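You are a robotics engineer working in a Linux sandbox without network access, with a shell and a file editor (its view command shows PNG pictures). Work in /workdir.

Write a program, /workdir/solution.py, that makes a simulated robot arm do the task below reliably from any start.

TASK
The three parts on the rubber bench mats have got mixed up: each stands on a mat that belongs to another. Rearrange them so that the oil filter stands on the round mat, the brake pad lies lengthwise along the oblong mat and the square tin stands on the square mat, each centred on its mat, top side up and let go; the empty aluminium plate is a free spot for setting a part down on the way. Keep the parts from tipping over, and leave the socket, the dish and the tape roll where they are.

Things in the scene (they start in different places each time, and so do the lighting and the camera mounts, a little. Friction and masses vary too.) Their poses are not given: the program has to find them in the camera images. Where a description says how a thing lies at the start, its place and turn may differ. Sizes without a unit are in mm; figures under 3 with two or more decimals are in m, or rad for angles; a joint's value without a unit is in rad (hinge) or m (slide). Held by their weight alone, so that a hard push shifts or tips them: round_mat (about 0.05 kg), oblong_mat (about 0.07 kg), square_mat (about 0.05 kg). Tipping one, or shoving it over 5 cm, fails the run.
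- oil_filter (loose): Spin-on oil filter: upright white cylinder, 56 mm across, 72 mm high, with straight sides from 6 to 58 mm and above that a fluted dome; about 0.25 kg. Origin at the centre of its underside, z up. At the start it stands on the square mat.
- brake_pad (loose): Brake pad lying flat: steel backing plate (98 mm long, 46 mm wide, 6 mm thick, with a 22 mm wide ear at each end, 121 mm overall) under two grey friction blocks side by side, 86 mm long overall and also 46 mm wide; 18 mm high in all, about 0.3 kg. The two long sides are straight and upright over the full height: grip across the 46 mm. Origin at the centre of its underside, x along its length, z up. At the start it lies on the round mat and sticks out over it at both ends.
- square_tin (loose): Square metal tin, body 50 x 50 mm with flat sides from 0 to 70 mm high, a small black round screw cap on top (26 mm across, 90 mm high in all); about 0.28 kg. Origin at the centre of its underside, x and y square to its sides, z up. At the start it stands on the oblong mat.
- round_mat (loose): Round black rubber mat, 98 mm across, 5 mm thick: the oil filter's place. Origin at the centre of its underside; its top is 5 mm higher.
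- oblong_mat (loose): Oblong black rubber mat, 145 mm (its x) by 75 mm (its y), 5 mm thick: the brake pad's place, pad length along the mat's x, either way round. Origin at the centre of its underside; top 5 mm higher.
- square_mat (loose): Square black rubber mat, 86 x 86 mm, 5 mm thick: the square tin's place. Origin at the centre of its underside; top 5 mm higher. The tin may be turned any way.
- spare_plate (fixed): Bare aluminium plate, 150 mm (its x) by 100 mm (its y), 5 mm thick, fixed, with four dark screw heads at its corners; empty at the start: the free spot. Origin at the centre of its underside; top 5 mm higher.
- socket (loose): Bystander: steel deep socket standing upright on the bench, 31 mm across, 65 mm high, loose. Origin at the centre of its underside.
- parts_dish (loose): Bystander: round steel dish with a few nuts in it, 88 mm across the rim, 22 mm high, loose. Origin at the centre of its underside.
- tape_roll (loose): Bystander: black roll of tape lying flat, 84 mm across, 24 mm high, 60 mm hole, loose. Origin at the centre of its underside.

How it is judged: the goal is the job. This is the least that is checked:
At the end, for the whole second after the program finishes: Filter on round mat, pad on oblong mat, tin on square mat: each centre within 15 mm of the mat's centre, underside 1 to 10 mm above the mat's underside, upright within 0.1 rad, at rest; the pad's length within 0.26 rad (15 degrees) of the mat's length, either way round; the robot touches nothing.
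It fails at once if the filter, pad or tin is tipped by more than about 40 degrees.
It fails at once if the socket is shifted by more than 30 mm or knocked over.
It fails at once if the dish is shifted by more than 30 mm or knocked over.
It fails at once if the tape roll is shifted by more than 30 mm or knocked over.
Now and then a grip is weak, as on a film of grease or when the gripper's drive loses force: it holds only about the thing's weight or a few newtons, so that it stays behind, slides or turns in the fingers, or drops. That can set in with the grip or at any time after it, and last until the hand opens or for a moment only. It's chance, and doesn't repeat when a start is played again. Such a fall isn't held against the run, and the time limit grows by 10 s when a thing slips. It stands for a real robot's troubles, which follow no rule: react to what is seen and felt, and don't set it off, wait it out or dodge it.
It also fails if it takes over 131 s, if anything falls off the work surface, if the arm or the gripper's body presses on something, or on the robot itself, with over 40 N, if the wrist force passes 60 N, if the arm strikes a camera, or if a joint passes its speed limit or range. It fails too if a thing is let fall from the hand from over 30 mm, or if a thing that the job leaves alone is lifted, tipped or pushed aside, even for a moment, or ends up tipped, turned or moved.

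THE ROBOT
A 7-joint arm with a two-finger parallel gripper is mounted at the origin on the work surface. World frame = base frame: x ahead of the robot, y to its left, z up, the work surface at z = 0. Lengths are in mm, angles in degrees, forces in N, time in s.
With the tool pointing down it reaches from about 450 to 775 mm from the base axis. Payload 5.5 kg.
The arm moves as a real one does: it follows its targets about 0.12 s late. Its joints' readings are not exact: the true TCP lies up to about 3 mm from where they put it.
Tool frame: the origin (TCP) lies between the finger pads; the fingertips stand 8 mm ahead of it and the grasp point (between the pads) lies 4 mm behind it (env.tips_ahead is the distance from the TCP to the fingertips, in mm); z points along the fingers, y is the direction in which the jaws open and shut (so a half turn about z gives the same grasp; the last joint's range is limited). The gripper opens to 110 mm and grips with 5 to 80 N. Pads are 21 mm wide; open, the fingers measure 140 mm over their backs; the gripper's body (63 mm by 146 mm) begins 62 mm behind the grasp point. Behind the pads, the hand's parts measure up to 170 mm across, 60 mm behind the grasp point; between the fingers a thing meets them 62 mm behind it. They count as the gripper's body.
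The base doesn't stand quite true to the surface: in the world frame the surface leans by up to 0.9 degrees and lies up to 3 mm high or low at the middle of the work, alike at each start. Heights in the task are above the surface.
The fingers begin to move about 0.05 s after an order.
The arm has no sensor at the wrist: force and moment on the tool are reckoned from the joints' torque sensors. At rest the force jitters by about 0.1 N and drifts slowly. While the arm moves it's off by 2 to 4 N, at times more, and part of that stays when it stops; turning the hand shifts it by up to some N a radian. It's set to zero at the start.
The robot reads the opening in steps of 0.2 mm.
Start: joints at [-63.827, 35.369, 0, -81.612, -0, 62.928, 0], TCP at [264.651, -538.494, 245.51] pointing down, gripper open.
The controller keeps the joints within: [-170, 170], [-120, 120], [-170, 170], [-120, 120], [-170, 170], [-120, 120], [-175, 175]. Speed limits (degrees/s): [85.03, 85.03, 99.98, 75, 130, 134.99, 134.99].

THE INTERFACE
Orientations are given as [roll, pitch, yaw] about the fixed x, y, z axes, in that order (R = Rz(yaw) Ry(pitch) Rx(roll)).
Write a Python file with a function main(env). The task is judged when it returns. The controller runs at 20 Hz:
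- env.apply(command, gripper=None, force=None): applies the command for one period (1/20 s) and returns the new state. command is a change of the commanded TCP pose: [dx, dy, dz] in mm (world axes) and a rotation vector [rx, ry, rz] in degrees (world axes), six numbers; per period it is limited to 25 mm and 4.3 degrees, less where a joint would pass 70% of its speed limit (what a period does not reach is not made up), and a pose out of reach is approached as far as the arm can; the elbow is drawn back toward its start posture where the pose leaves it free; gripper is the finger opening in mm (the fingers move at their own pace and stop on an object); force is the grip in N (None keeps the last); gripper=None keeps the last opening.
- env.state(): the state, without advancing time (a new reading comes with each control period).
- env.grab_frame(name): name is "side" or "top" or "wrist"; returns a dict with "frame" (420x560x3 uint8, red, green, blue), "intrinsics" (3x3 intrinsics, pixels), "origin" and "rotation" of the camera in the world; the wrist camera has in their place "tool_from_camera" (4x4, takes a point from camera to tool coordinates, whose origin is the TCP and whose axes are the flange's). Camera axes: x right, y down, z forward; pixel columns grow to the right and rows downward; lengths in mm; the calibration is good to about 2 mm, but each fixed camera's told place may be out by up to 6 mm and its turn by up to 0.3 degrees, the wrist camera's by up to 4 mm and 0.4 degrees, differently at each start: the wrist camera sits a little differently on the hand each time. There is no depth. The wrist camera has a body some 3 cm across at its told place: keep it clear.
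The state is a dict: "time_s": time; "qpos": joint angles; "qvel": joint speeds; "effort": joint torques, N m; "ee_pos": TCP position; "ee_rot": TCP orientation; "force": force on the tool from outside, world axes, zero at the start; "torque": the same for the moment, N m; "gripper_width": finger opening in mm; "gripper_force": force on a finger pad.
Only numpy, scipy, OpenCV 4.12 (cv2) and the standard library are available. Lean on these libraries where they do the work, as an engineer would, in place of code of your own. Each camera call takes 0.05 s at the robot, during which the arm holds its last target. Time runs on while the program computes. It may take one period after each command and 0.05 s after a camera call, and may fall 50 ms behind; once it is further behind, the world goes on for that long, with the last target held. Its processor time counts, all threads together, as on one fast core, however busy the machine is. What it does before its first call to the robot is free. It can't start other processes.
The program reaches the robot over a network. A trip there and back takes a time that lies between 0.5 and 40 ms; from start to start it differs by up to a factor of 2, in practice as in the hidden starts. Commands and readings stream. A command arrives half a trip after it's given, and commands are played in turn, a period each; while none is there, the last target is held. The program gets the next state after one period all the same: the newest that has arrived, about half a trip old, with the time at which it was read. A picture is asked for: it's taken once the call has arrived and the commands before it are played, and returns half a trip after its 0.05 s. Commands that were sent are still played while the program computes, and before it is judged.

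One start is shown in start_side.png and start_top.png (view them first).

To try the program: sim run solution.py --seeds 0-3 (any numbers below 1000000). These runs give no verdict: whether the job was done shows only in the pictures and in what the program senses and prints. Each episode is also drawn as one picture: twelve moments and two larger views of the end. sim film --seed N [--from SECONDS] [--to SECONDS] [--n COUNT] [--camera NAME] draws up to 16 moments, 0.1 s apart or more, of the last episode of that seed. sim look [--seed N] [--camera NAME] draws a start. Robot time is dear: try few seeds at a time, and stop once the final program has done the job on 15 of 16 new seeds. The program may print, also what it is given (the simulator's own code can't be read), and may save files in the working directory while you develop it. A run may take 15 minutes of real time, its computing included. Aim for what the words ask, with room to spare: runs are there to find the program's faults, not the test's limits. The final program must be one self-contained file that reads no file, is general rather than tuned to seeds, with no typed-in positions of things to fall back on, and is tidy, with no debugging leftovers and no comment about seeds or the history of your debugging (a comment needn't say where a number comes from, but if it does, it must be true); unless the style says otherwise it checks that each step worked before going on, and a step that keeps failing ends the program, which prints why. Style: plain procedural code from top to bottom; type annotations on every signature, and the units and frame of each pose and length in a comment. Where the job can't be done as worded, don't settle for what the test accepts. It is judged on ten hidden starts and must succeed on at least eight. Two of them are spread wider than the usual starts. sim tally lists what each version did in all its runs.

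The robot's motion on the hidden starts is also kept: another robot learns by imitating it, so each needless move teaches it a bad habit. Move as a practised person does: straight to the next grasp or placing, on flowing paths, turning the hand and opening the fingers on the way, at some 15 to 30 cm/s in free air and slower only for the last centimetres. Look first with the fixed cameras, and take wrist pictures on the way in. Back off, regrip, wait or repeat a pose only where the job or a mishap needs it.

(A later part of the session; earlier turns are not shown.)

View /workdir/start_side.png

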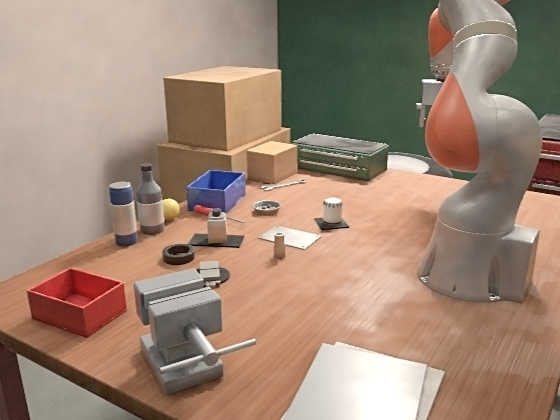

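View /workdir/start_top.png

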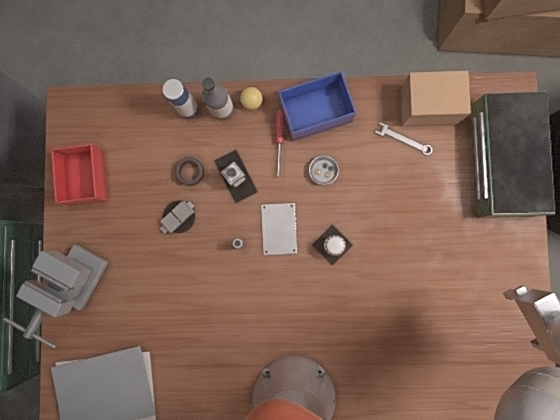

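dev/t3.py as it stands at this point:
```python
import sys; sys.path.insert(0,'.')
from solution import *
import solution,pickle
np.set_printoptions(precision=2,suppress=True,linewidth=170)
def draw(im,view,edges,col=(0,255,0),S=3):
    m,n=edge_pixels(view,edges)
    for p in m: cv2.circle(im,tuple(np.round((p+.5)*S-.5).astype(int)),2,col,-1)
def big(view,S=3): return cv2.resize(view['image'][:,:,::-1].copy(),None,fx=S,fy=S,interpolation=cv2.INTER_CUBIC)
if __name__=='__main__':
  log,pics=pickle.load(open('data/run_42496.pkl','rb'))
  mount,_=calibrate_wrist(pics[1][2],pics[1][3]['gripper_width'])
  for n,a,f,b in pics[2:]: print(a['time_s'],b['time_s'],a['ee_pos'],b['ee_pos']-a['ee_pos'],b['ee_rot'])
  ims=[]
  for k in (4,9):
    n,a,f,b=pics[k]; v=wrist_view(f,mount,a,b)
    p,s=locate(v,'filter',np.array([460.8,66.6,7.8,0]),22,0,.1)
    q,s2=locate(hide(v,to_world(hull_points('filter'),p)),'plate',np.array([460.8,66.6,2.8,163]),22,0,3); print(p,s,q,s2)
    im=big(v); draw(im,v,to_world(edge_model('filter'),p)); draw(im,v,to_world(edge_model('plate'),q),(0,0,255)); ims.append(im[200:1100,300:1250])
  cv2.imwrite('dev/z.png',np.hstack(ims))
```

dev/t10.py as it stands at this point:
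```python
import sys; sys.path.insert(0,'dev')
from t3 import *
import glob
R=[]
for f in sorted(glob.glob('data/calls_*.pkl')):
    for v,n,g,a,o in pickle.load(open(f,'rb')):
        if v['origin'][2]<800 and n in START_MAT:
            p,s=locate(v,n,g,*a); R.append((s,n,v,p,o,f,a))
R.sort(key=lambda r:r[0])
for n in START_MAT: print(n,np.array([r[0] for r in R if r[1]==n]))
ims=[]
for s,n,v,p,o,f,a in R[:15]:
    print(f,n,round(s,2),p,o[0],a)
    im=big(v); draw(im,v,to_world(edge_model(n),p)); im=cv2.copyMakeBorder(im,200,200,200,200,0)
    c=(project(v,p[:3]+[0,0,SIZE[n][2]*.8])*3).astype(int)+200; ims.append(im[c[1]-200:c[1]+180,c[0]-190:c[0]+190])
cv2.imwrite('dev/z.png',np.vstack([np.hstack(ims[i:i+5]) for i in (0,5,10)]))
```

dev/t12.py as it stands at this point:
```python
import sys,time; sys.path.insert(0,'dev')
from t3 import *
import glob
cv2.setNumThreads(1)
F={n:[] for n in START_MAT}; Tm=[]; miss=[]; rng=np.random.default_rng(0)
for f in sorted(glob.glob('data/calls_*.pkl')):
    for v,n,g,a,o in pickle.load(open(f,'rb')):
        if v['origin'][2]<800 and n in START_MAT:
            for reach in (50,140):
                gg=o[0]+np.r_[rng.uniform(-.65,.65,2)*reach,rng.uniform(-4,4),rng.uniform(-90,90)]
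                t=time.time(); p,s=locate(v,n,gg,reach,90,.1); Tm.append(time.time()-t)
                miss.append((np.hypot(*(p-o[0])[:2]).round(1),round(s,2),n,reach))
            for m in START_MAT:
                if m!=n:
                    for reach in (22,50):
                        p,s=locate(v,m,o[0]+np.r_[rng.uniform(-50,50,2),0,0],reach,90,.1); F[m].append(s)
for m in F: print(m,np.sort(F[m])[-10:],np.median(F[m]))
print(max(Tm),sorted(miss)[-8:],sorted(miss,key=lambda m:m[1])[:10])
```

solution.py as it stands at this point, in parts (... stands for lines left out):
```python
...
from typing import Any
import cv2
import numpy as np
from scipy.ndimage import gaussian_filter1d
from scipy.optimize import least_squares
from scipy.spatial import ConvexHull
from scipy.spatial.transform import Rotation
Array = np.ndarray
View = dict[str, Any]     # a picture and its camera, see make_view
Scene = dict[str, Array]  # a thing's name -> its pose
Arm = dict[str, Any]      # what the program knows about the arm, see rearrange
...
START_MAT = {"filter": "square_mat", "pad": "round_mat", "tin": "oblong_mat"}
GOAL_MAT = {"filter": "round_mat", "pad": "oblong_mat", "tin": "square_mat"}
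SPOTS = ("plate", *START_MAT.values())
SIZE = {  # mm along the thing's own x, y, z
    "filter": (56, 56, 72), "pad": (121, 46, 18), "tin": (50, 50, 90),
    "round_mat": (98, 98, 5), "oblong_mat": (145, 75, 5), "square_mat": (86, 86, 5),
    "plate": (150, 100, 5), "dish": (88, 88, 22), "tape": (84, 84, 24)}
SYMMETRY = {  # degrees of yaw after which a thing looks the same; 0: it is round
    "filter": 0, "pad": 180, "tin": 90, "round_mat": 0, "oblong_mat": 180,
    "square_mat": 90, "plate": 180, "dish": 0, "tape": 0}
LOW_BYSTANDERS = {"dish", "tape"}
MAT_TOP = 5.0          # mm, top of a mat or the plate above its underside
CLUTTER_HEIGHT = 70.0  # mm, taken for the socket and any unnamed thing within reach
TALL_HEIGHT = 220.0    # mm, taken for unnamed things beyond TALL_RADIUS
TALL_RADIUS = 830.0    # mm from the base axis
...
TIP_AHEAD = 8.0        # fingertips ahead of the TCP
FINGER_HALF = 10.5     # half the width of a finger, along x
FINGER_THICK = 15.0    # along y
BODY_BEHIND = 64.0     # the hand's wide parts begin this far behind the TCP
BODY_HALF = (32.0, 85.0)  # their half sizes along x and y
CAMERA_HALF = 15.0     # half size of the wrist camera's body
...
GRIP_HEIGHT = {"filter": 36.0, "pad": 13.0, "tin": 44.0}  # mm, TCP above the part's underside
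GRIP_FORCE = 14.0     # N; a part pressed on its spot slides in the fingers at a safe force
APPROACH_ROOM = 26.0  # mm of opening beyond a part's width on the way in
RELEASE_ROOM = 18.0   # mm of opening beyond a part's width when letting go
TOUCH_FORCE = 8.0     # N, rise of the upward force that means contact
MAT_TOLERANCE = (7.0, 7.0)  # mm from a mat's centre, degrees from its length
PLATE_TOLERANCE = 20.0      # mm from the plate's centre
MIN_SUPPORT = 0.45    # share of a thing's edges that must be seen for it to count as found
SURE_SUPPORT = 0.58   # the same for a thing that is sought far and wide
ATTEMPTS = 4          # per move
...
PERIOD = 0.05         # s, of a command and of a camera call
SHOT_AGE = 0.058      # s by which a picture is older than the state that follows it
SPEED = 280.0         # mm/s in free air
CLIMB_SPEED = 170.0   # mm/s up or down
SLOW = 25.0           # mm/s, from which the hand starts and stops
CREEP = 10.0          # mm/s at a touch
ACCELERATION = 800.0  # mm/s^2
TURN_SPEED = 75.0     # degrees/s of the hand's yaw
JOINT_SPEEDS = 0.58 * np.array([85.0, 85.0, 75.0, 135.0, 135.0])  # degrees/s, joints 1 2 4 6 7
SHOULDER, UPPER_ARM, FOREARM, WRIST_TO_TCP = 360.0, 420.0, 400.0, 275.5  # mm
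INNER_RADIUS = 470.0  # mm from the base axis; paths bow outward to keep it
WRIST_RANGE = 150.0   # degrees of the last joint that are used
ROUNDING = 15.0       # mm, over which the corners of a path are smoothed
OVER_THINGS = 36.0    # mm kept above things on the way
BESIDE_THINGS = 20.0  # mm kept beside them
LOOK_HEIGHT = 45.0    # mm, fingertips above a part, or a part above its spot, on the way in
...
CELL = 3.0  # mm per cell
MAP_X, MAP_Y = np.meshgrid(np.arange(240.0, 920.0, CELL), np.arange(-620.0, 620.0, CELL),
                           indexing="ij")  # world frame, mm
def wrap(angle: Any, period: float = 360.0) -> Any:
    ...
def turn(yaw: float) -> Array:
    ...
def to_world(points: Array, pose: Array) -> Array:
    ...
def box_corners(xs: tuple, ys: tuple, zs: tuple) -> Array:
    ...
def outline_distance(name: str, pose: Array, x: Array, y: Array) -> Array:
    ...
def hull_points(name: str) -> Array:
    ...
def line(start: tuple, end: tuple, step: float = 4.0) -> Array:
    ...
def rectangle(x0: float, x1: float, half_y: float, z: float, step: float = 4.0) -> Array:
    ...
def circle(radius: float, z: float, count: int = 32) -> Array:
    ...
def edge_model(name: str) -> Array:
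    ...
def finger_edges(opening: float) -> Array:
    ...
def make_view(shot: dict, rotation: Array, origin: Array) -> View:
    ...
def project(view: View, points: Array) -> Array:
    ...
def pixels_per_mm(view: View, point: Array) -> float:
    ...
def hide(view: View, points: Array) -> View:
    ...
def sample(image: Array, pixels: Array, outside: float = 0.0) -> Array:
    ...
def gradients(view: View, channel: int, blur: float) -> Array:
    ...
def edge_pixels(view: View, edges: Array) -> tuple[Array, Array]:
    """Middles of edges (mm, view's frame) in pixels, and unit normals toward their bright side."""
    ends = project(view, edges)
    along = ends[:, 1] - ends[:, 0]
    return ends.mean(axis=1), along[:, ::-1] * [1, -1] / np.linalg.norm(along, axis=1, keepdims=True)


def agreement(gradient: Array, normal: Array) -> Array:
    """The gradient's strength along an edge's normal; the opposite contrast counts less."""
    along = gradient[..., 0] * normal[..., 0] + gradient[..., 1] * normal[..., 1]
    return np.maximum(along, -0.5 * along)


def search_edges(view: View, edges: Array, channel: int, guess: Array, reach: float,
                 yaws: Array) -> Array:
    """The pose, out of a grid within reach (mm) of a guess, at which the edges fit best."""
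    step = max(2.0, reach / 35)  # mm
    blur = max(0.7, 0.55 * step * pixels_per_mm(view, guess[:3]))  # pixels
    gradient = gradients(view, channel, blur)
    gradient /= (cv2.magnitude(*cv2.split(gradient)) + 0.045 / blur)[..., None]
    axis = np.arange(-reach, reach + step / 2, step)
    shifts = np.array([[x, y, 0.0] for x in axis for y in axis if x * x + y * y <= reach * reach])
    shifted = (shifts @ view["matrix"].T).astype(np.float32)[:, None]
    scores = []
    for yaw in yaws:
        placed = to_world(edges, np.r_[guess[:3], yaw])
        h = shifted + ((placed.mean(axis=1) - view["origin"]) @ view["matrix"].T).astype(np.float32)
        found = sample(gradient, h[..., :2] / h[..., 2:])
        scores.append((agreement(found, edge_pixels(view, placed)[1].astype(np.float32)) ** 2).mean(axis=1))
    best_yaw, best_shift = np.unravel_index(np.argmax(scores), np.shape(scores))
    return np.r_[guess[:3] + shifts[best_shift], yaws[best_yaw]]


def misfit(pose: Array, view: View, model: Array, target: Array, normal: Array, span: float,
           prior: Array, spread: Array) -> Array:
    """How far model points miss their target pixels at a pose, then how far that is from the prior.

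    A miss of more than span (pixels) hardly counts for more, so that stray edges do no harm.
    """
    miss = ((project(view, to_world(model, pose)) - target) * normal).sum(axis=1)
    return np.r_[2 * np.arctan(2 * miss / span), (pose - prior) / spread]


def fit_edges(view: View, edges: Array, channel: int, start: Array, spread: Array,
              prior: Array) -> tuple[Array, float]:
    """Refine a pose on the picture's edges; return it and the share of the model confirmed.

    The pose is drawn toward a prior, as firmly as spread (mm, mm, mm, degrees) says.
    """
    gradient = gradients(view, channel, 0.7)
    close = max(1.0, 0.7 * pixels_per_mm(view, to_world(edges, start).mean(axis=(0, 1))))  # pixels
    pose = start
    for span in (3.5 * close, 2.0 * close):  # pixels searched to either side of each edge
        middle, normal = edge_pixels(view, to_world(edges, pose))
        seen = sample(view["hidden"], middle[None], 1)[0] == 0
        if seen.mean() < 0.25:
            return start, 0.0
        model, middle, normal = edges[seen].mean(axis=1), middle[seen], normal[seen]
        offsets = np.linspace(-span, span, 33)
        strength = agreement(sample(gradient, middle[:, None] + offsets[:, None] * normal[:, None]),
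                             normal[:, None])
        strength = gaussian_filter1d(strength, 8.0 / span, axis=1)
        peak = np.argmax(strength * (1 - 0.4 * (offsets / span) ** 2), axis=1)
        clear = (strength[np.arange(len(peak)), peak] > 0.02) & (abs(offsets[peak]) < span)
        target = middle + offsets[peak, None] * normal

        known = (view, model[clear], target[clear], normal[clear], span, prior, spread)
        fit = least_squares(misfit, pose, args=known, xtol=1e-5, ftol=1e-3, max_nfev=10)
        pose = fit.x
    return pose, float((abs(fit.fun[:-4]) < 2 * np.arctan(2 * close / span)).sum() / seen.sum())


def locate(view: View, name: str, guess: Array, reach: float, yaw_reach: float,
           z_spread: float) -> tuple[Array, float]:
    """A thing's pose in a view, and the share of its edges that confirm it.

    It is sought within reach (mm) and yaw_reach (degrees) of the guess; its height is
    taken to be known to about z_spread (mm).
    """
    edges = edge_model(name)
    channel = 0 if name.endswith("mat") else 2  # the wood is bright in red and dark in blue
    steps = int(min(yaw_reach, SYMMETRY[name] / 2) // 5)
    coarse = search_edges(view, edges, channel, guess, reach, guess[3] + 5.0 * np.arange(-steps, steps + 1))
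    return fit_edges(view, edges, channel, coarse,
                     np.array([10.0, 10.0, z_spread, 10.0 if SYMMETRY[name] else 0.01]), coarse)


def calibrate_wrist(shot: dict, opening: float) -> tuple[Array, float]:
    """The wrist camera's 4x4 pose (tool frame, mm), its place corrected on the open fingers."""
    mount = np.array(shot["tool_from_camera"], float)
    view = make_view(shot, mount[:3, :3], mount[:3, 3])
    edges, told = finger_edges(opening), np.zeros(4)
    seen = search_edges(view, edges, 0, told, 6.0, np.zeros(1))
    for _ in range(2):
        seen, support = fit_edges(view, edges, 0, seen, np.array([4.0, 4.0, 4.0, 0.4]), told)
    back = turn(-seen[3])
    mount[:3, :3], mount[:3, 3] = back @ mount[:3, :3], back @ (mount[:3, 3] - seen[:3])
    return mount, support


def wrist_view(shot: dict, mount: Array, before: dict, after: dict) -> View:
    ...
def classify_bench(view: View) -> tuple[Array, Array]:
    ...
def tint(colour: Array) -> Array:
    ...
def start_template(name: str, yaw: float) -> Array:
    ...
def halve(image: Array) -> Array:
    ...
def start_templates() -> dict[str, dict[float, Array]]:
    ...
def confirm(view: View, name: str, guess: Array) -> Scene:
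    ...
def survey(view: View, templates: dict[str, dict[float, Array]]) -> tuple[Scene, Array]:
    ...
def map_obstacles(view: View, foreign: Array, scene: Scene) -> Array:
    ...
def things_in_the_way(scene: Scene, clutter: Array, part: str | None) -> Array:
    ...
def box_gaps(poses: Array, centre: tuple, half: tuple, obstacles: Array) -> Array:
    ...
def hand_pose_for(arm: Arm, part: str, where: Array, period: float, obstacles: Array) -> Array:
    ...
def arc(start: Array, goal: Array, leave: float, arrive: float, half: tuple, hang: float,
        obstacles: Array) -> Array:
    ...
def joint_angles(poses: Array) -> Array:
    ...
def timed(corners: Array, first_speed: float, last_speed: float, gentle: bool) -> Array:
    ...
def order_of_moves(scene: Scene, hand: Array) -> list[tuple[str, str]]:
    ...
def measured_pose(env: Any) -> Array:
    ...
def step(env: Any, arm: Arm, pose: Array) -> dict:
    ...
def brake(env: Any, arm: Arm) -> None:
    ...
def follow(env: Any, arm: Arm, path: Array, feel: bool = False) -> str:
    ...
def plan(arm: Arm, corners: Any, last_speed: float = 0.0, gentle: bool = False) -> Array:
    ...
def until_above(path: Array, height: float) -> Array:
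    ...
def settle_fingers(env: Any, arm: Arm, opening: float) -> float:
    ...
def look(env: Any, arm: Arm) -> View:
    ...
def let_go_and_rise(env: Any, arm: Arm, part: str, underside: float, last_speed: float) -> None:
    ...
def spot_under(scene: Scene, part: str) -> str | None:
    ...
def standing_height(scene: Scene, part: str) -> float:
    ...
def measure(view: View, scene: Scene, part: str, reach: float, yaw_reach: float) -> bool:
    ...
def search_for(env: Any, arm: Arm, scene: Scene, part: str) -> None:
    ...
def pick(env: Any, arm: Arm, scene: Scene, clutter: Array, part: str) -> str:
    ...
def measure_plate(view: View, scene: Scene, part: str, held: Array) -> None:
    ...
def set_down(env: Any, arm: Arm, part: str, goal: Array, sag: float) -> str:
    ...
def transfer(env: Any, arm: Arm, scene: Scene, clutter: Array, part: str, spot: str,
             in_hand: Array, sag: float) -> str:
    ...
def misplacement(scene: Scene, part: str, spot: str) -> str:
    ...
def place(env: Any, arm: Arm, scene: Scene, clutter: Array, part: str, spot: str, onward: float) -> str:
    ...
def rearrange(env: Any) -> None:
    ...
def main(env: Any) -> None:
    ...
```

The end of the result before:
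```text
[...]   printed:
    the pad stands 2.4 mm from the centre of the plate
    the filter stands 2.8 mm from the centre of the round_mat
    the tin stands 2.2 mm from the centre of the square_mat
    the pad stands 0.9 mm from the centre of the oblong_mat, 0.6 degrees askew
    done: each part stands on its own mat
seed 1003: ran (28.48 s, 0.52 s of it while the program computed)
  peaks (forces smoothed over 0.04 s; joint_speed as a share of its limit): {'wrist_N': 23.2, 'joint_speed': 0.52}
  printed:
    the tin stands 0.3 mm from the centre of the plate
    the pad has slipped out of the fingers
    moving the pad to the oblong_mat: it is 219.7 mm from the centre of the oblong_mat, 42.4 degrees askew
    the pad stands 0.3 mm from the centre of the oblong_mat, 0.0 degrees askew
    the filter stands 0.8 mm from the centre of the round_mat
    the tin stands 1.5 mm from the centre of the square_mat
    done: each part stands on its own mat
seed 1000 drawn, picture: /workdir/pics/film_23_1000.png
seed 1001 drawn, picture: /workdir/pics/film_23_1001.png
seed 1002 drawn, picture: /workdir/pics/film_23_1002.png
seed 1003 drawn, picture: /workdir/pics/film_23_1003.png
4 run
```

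```bash
cd /workdir; python3 -c "
import cv2,numpy as np
i=[cv2.imread(f'pics/film_23_{s}.png') for s in range(1000,1004)]
cv2.imwrite('dev/z.png',cv2.resize(np.vstack([np.hstack(i[:2]),np.hstack(i[2:])]),None,fx=.83,fy=.83,interpolation=cv2.INTER_AREA))"
```

View /workdir/dev/z.png

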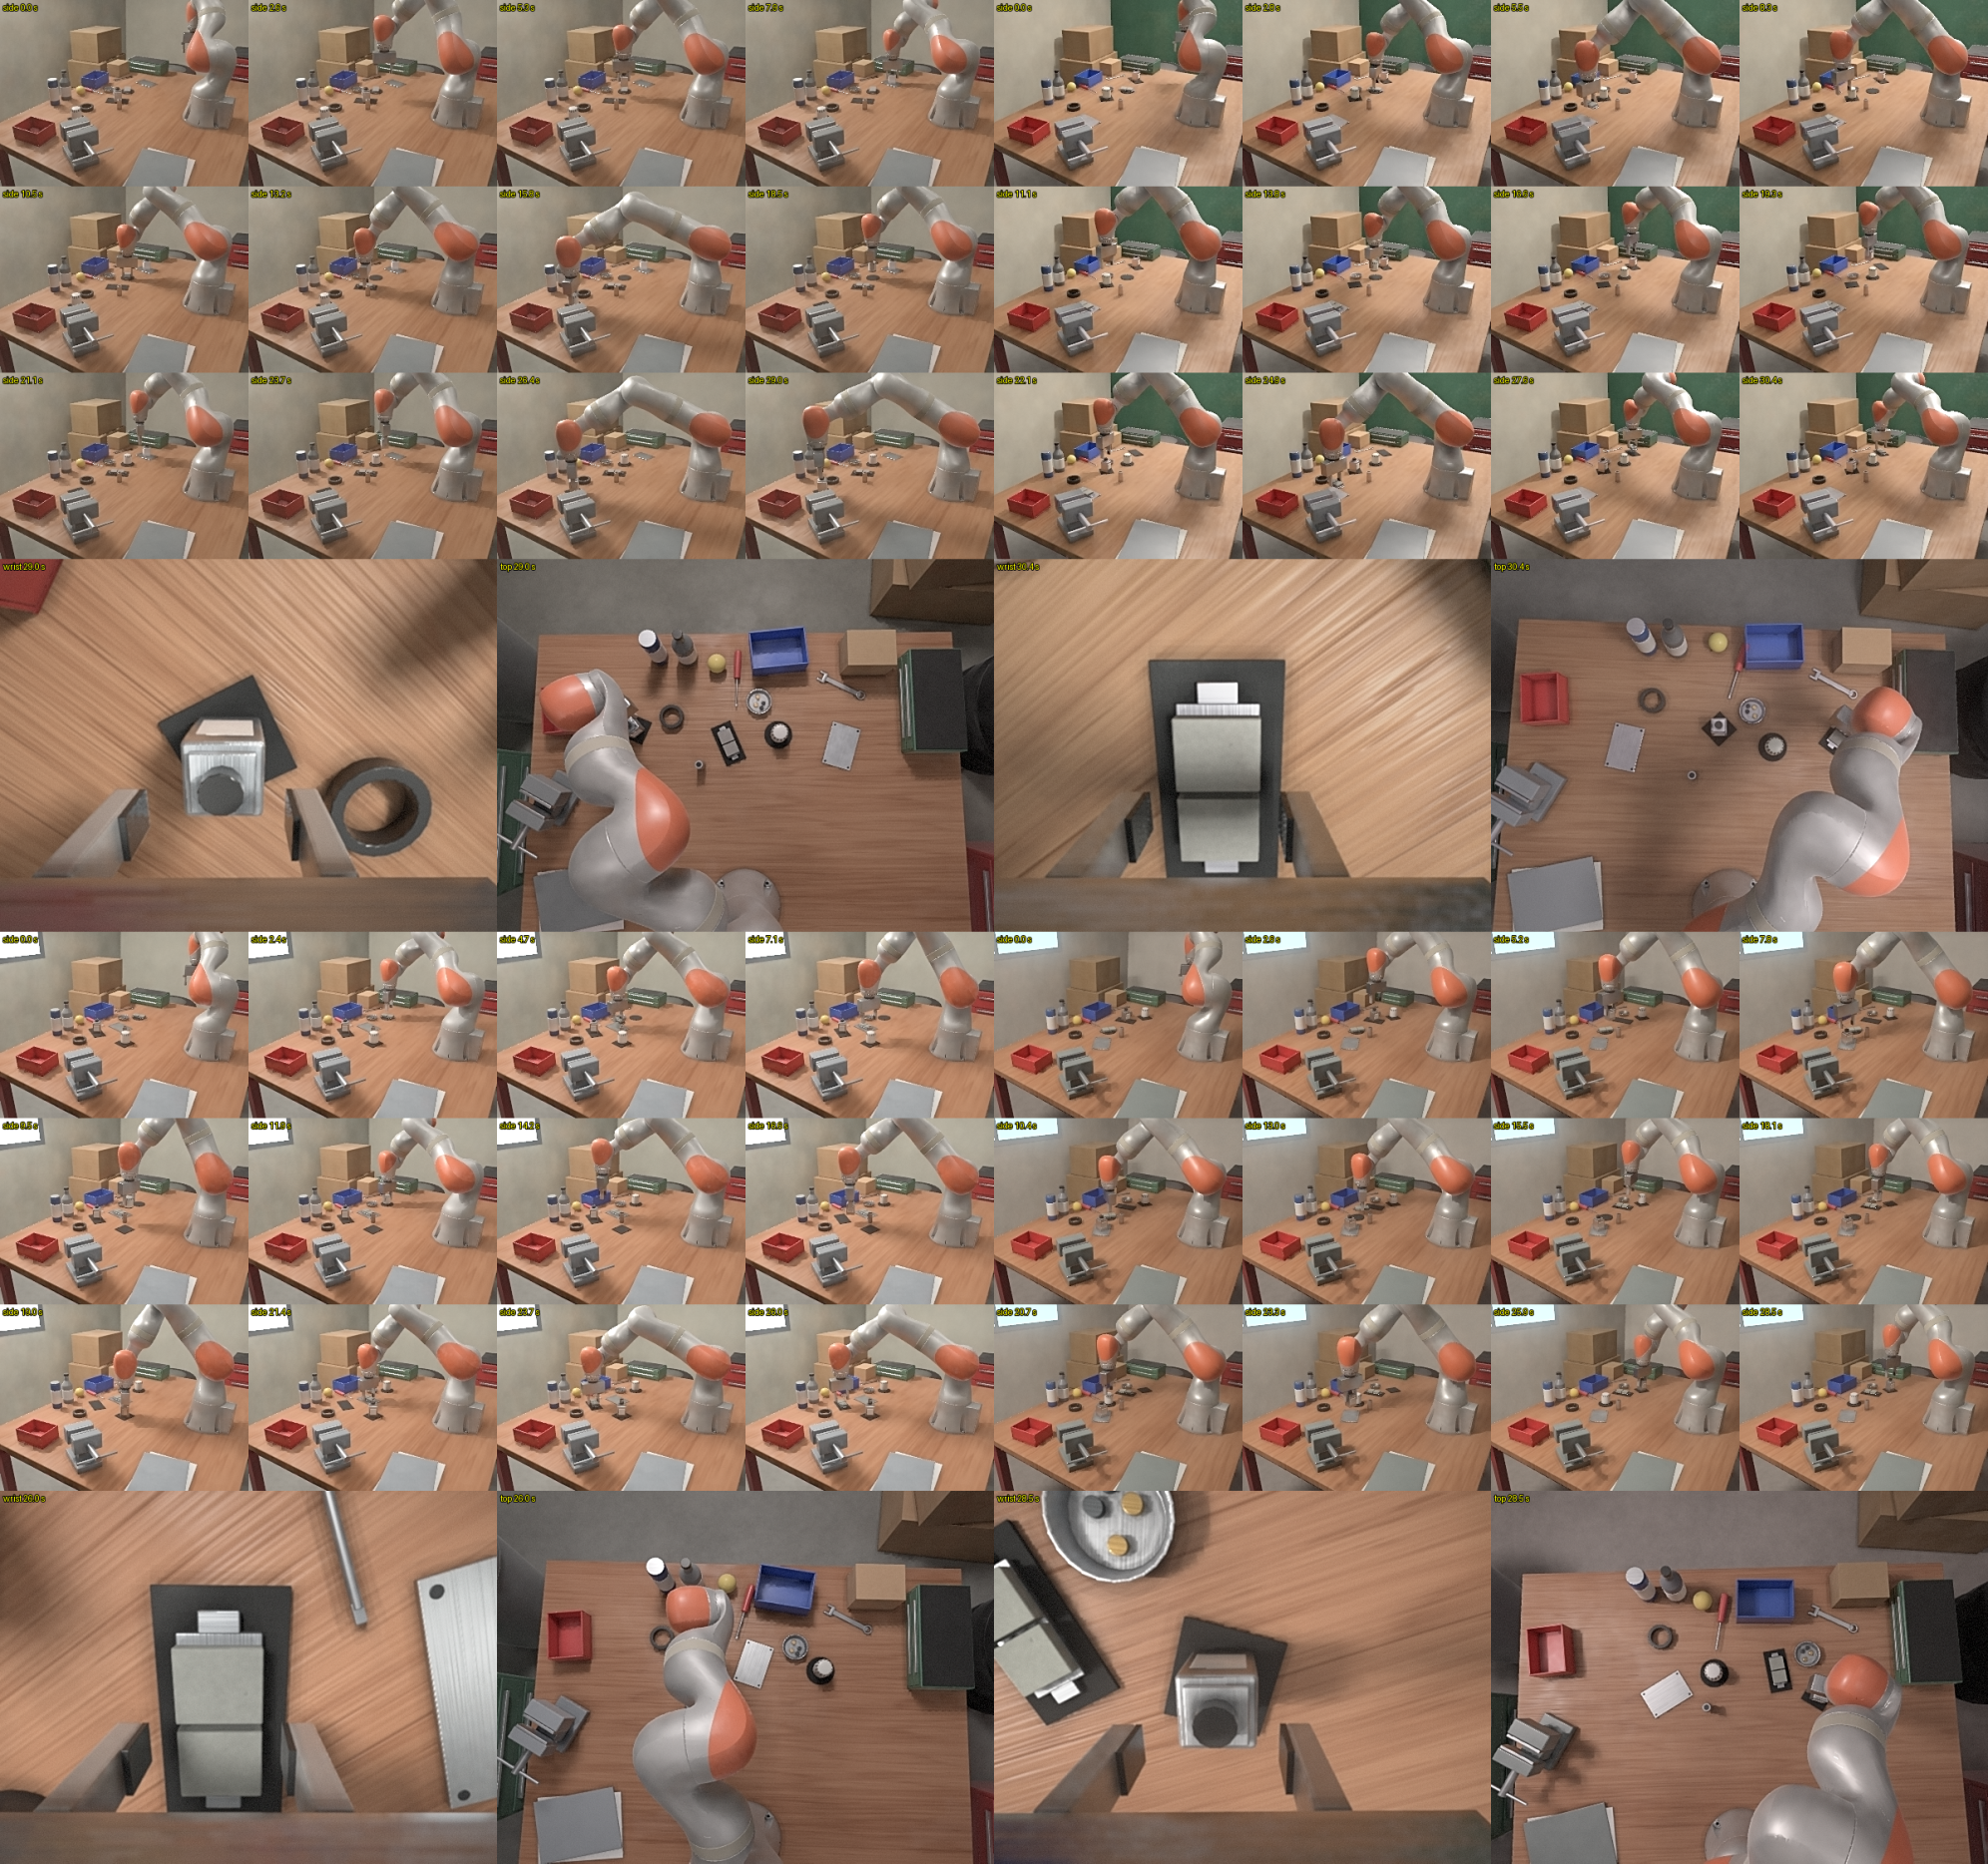

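```bash
cd /workdir; sim run solution.py --seeds 1004-1009
```

```text
seed 1004: ran (28.1 s, 0.48 s of it while the program computed)
  peaks (forces smoothed over 0.04 s; joint_speed as a share of its limit): {'wrist_N': 28.65, 'joint_speed': 0.57}
  printed:
    the filter stands 0.3 mm from the centre of the plate
    the tin stands 0.4 mm from the centre of the square_mat
    the pad has slipped out of the fingers
    moving the pad to the oblong_mat: it is 266.3 mm from the centre of the oblong_mat, 32.8 degrees askew
    the pad stands 0.3 mm from the centre of the oblong_mat, 0.3 degrees askew
    the filter stands 0.3 mm from the centre of the round_mat
    done: each part stands on its own mat
seed 1005: ran (23.95 s, 0.82 s of it while the program computed)
  peaks (forces smoothed over 0.04 s; joint_speed as a share of its limit): {'wrist_N': 23.92, 'joint_speed': 0.57}
  printed:
    the pad stands 0.4 mm from the centre of the plate
    the filter stands 1.2 mm from the centre of the round_mat
    the tin stands 1.0 mm from the centre of the square_mat
    stopped: the pad is not to be seen standing upright
seed 1006: ran (27.61 s, 0.34 s of it while the program computed)
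  peaks (forces smoothed over 0.04 s; joint_speed as a share of its limit): {'wrist_N': 27.25, 'joint_speed': 0.57}
  printed:
    the pad stands 0.5 mm from the centre of the plate
    the filter stands 0.5 mm from the centre of the round_mat
    the tin stands 2.1 mm from the centre of the square_mat
    the pad stands 2.3 mm from the centre of the oblong_mat, 0.0 degrees askew
    done: each part stands on its own mat
seed 1007: ran (32.42 s, 0.45 s of it while the program computed)
  peaks (forces smoothed over 0.04 s; joint_speed as a share of its limit): {'wrist_N': 23.56, 'joint_speed': 0.58}
  printed:
    the filter stands 0.4 mm from the centre of the plate
    the tin has slipped out of the fingers
    moving the tin to the square_mat: it is 388.3 mm from the centre of the square_mat
    the tin stands 2.3 mm from the centre of the square_mat
    the pad stands 0.4 mm from the centre of the oblong_mat, 0.0 degrees askew
    the filter stands 0.7 mm from the centre of the round_mat
    done: each part stands on its own mat
seed 1008: ran (27.76 s, 0.34 s of it while the program computed)
  peaks (forces smoothed over 0.04 s; joint_speed as a share of its limit): {'wrist_N': 24.3, 'joint_speed': 0.58}
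  printed:
    the tin stands 0.8 mm from the centre of the plate
    the pad stands 0.8 mm from the centre of the oblong_mat, 0.0 degrees askew
    the filter stands 1.5 mm from the centre of the round_mat
    the tin stands 1.4 mm from the centre of the square_mat
    done: each part stands on its own mat
seed 1009: ran (27.41 s, 0.23 s of it while the program computed)
  peaks (forces smoothed over 0.04 s; joint_speed as a share of its limit): {'wrist_N': 23.33, 'joint_speed': 0.57}
  printed:
    the tin stands 0.3 mm from the centre of the plate
    the pad stands 0.7 mm from the centre of the oblong_mat, 0.5 degrees askew
    the filter stands 0.6 mm from the centre of the round_mat
    the tin stands 0.7 mm from the centre of the square_mat
    done: each part stands on its own mat
seed 1004 drawn, picture: /workdir/pics/film_29_1004.png
seed 1005 drawn, picture: /workdir/pics/film_29_1005.png
seed 1006 drawn, picture: /workdir/pics/film_29_1006.png
seed 1007 drawn, picture: /workdir/pics/film_29_1007.png
seed 1008 drawn, picture: /workdir/pics/film_29_1008.png
seed 1009 drawn, picture: /workdir/pics/film_29_1009.png
6 run
```

```bash
cd /workdir; cat solution.py dev/rec.py > dev/run.py; sim run dev/run.py --seeds 1005 | tee /tmp/o; f=$(grep -o 'run_[0-9]*' /tmp/o | sed s/run_//); python3 - $f <<'E'
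import sys; sys.path.insert(0,'dev')
from t3 import *
ims=[]
for v,n,g,a,o in pickle.load(open(f'data/calls_{sys.argv[1]}.pkl','rb')):
    if n=='pad' and v['origin'][2]<800:
        print(g,a,o); im=big(v); draw(im,v,to_world(edge_model(n),o[0])); ims.append(im[250:1150,450:1080])
ims=ims[1:]
while len(ims)%3: ims.append(ims[0]*0)
cv2.imwrite('dev/z.png',np.vstack([np.hstack(ims[i:i+3]) for i in range(0,len(ims),3)]))
E
```

View /workdir/dev/z.png

```text
seed 1005: ran (23.97 s, 0.84 s of it while the program computed)
  peaks (forces smoothed over 0.04 s; joint_speed as a share of its limit): {'wrist_N': 24.3, 'joint_speed': 0.57}
  printed:
    the pad stands 0.5 mm from the centre of the plate
    the filter stands 1.2 mm from the centre of the round_mat
    the tin stands 1.0 mm from the centre of the square_mat
    stopped: the pad is not to be seen standing upright
    /workdir/data/run_43757.pkl
seed 1005 drawn, picture: /workdir/pics/film_30_1005.png
1 run
[ 670.88 -234.85    5.     75.56] (22.0, 10.0, 4.0) (array([ 678.78, -231.9 ,    6.2 ,   75.08]), 0.8837209302325582)
[490.77 302.41   9.8  223.64] (16.0, 15.0, 4.0) (array([490.54, 302.82,   8.77, 223.55]), 0.8181818181818182)
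[490.54 302.82   9.8  223.55] (22.0, 10.0, 4.0) (array([476.13, 318.71,   2.95, 223.66]), 0.36046511627906974)
[490.54 302.82   9.8  223.55] (50.0, 90.0, 0.1) (array([477.44, 317.88,   9.77, 223.35]), 0.4069767441860465)
[490.54 302.82   9.8  223.55] (140.0, 90.0, 0.1) (array([458.76, 303.1 ,   9.8 , 223.29]), 0.29069767441860467)
```

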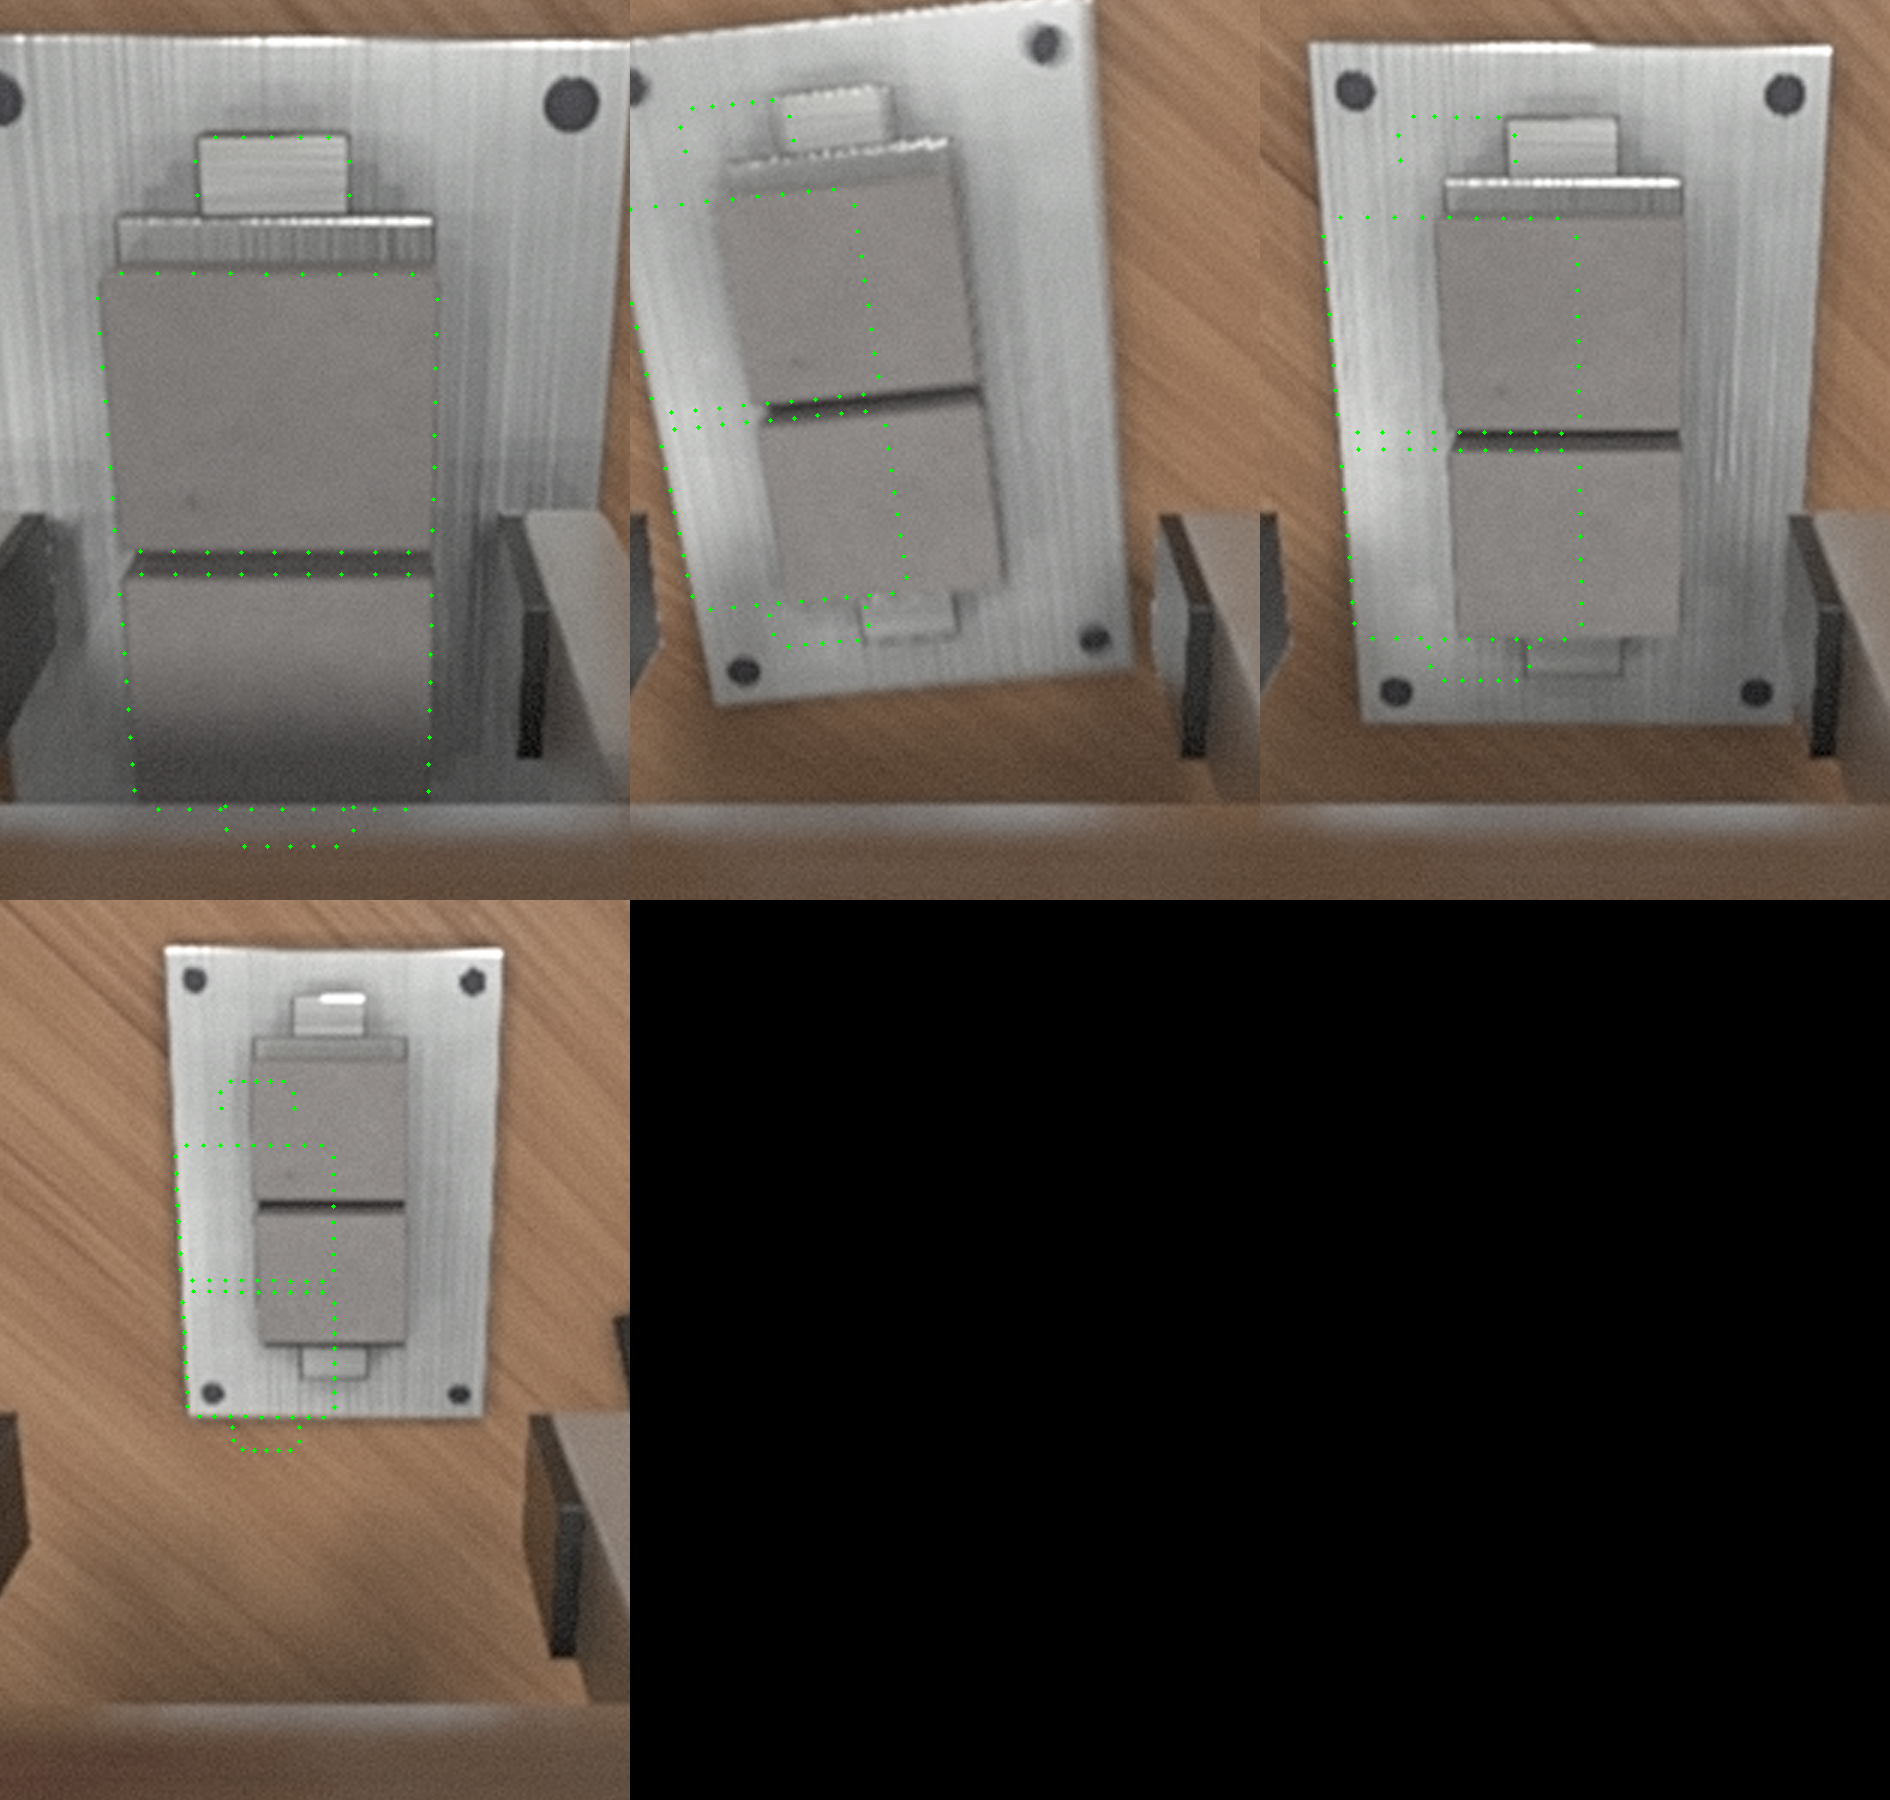

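```bash
cd /workdir; cp solution.py dev/v1.py; python3 - <<'E'
s=open('solution.py').read()
def rep(a,b):
    global s
    assert s.count(a)==1,(a,s.count(a)); s=s.replace(a,b)
rep('''                 yaws: Array) -> Array:
    """The pose, out of a grid within reach (mm) of a guess, at which the edges fit best."""''','''                 yaws: Array, count: int) -> list[Array]:
    """The distinct poses, out of a grid within reach (mm) of a guess, at which the edges fit best."""''')
a=s.index("    scores = []\n"); b=s.index("def misfit")
s=s[:a]+'''    scores = np.zeros((len(yaws), len(shifts)))
    for k, yaw in enumerate(yaws):
        placed = to_world(edges, np.r_[guess[:3], yaw])
        h = shifted + ((placed.mean(axis=1) - view["origin"]) @ view["matrix"].T).astype(np.float32)
        found = sample(gradient, h[..., :2] / h[..., 2:])
        normal = edge_pixels(view, placed)[1].astype(np.float32)
        scores[k] = (agreement(found, normal, OPP) ** 2).mean(axis=1)
    poses = []
    for _ in range(count):
        k, best = np.unravel_index(scores.argmax(), scores.shape)
        poses.append(np.r_[guess[:3] + shifts[best], yaws[k]])
        scores[:, np.linalg.norm(shifts - shifts[best], axis=1) < 8.0] = 0
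    return poses


'''+s[b:]
rep('''def agreement(gradient: Array, normal: Array) -> Array:
    """The gradient's strength along an edge's normal; the opposite contrast counts less."""''','''def agreement(gradient: Array, normal: Array, opposite: float) -> Array:
    """The gradient's strength along an edge's normal; the opposite contrast counts by that share."""''')
rep("-0.5 * along","-opposite * along")
rep("                             normal[:, None])","                             normal[:, None], 0.5)")
rep("0.045 / blur","G0 / blur")
a=s.index("    coarse = search_edges(view, edges, channel"); b=s.index("def calibrate_wrist")
s=s[:a]+'''    yaws = guess[3] + 5.0 * np.arange(-steps, steps + 1)
    spread = np.array([10.0, 10.0, z_spread, 10.0 if SYMMETRY[name] else 0.01])
    best, best_support = guess, -1.0
    for start in search_edges(view, edges, channel, guess, reach, yaws, 3) + [guess]:
        pose, support = fit_edges(view, edges, channel, start, spread, start)
        if support > best_support + 0.05:
            best, best_support = pose, support
        if best_support >= 0.7:
            break
    return best.copy(), best_support


'''+s[b:]
rep("told, 6.0, np.zeros(1))","told, 6.0, np.zeros(1), 1)[0]")
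s+="OPP,G0=0.8,0.045\n"
open('solution.py','w').write(s)
E
cat > dev/t14.py <<'E'
import sys,time; sys.path.insert(0,'dev')
from t3 import *
import glob
cv2.setNumThreads(1)
C=[]
for f in sorted(glob.glob('data/calls_*.pkl')):
    for v,n,g,a,o in pickle.load(open(f,'rb')):
        if v['origin'][2]>800: continue
        if o[1]>=.53: C.append((v,n,o[0],a))
        elif '43757' in f: C.append((v,n,g,a))
print(len(C))
for opp,g0 in ((.5,.045),(.8,.045),(.8,.025),(1,.025),(.8,.015)):
    solution.OPP,solution.G0=opp,g0; rng=np.random.default_rng(0); bad=[];T=[];first=0
    for v,n,p0,a in C:
        for reach in (22,22,50):
            if reach==50 and n not in START_MAT: continue
            g=p0+np.r_[rng.uniform(-.6,.6,2)*reach,0,rng.uniform(-4,4) if n!='plate' else 0]
            t=time.time(); p,s=locate(v,n,g,reach,a[1] if reach==22 else 90,a[2]); 
            if reach==22: T.append(time.time()-t)
            e=np.hypot(*(p-p0)[:2])
            if e>3 or s<.58: bad.append((n,reach,round(float(e),1),round(s,2)))
    print(opp,g0,np.percentile(T,[50,100])*1000,bad)
E
python3 dev/t14.py
```

```text
92
0.5 0.045 [13.61 64.27] [('pad', 22, 24.5, 0.31), ('pad', 50, 34.8, 0.48), ('oblong_mat', 22, 3.5, 1.0)]
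0.8 0.045 [14.17 72.24] [('oblong_mat', 22, 3.5, 1.0)]
0.8 0.025 [14.46 68.4 ] [('oblong_mat', 22, 3.5, 1.0)]
1 0.025 [15.09 67.58] [('oblong_mat', 22, 3.5, 1.0)]
0.8 0.015 [14.55 63.56] [('oblong_mat', 22, 3.5, 1.0)]
```

```bash
cd /workdir; sed -i '/^OPP,G0=/d; s/normal, OPP)/normal, 0.8)/; s|G0 / blur|0.025 / blur|' solution.py; python3 dev/t7.py; sed -i 's/ and n in START_MAT:/ and n in START_MAT and o[1]>.53:/' dev/t12.py; python3 dev/t12.py | sed 's/np.float64//g'; sim run solution.py --seeds 1005
```

```text
data/top/116.png [5, 5, 37] [0.98, 0.91, 0.67]
data/top/129.png [2, 3, 11] [0.85, 0.99, 0.79]
data/top/133.png [3, 2, 9] [0.73, 0.99, 0.76]
data/top/135.png [0, 2, 16] [0.79, 0.97, 0.79]
data/top/167.png [3, 3, 27] [0.98, 0.97, 0.75]
data/top/169.png [4, 2, 19] [0.9, 1.0, 0.73]
data/top/181.png [6, 2, 25] [0.85, 0.98, 0.72]
data/top/192.png [4, 3, 19] [0.9, 0.9, 0.73]
data/top/195.png [4, 3, 10] [0.79, 0.98, 0.76]
data/top/233.png [5, 4, 20] [0.88, 0.88, 0.7]
data/top/235.png [5, 4, 15] [0.77, 0.99, 0.78]
data/top/256.png [3, 2, 35] [0.92, 0.98, 0.76]
data/top/274.png [2, 4, 32] [0.85, 0.91, 0.73]
data/top/278.png [1, 3, 31] [0.77, 0.83, 0.78]
plate 180 [0.78 0.88 0.93 0.96 0.96 0.97] 150
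oblong_mat 364 [0.47 0.51 0.51 0.52 0.89 0.89] 182
tin 182 [0.39 0.51 0.61 0.64 0.65 0.65] 91
round_mat 360 [0.7  0.73 0.73 0.75 0.75 0.75] 226
pad 180 [0.74 0.79 0.79 0.79 0.8  0.8 ] 143
square_mat 360 [0.88 0.88 0.9  0.9  0.91 0.91] 32
filter 180 [0.46 0.52 0.54 0.54 0.54 0.56] 50
Counter({'pad': 66, 'tin': 59, 'filter': 55})
filter [0.54 0.56 0.56 0.56 0.6  0.6  0.6  0.6  0.61 0.65] 0.4166666666666667
pad [0.43 0.43 0.44 0.45 0.45 0.45 0.47 0.48 0.52 0.54] 0.3488372093023256
tin [0.38 0.38 0.39 0.41 0.41 0.43 0.44 0.49 0.5  0.53] 0.305
0.41588306427001953 [((1.9), 0.72, 'tin', 50), ((2.0), 0.56, 'filter', 50), ((2.0), 0.77, 'tin', 50), ((2.0), 0.85, 'tin', 50), ((2.2), 0.61, 'tin', 140), ((2.3), 0.83, 'pad', 140), ((2.6), 0.69, 'filter', 50), ((2.7), 0.92, 'filter', 140)] [((1.5), 0.54, 'filter', 50), ((0.8), 0.56, 'filter', 50), ((2.0), 0.56, 'filter', 50), ((1.3), 0.59, 'pad', 140), ((1.4), 0.6, 'filter', 50), ((2.2), 0.61, 'tin', 140), ((1.7), 0.66, 'tin', 50), ((1.9), 0.67, 'filter', 140), ((0.5), 0.68, 'tin', 50), ((0.9), 0.69, 'filter', 140)]
seed 1005: ran (26.55 s, 0.33 s of it while the program computed)
  peaks (forces smoothed over 0.04 s; joint_speed as a share of its limit): {'wrist_N': 25.53, 'joint_speed': 0.57}
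  printed:
    the pad stands 0.5 mm from the centre of the plate
    the filter stands 1.3 mm from the centre of the round_mat
    the tin stands 1.4 mm from the centre of the square_mat
    the pad stands 1.1 mm from the centre of the oblong_mat, 0.4 degrees askew
    done: each part stands on its own mat
seed 1005 drawn, picture: /workdir/pics/film_31_1005.png
1 run
```

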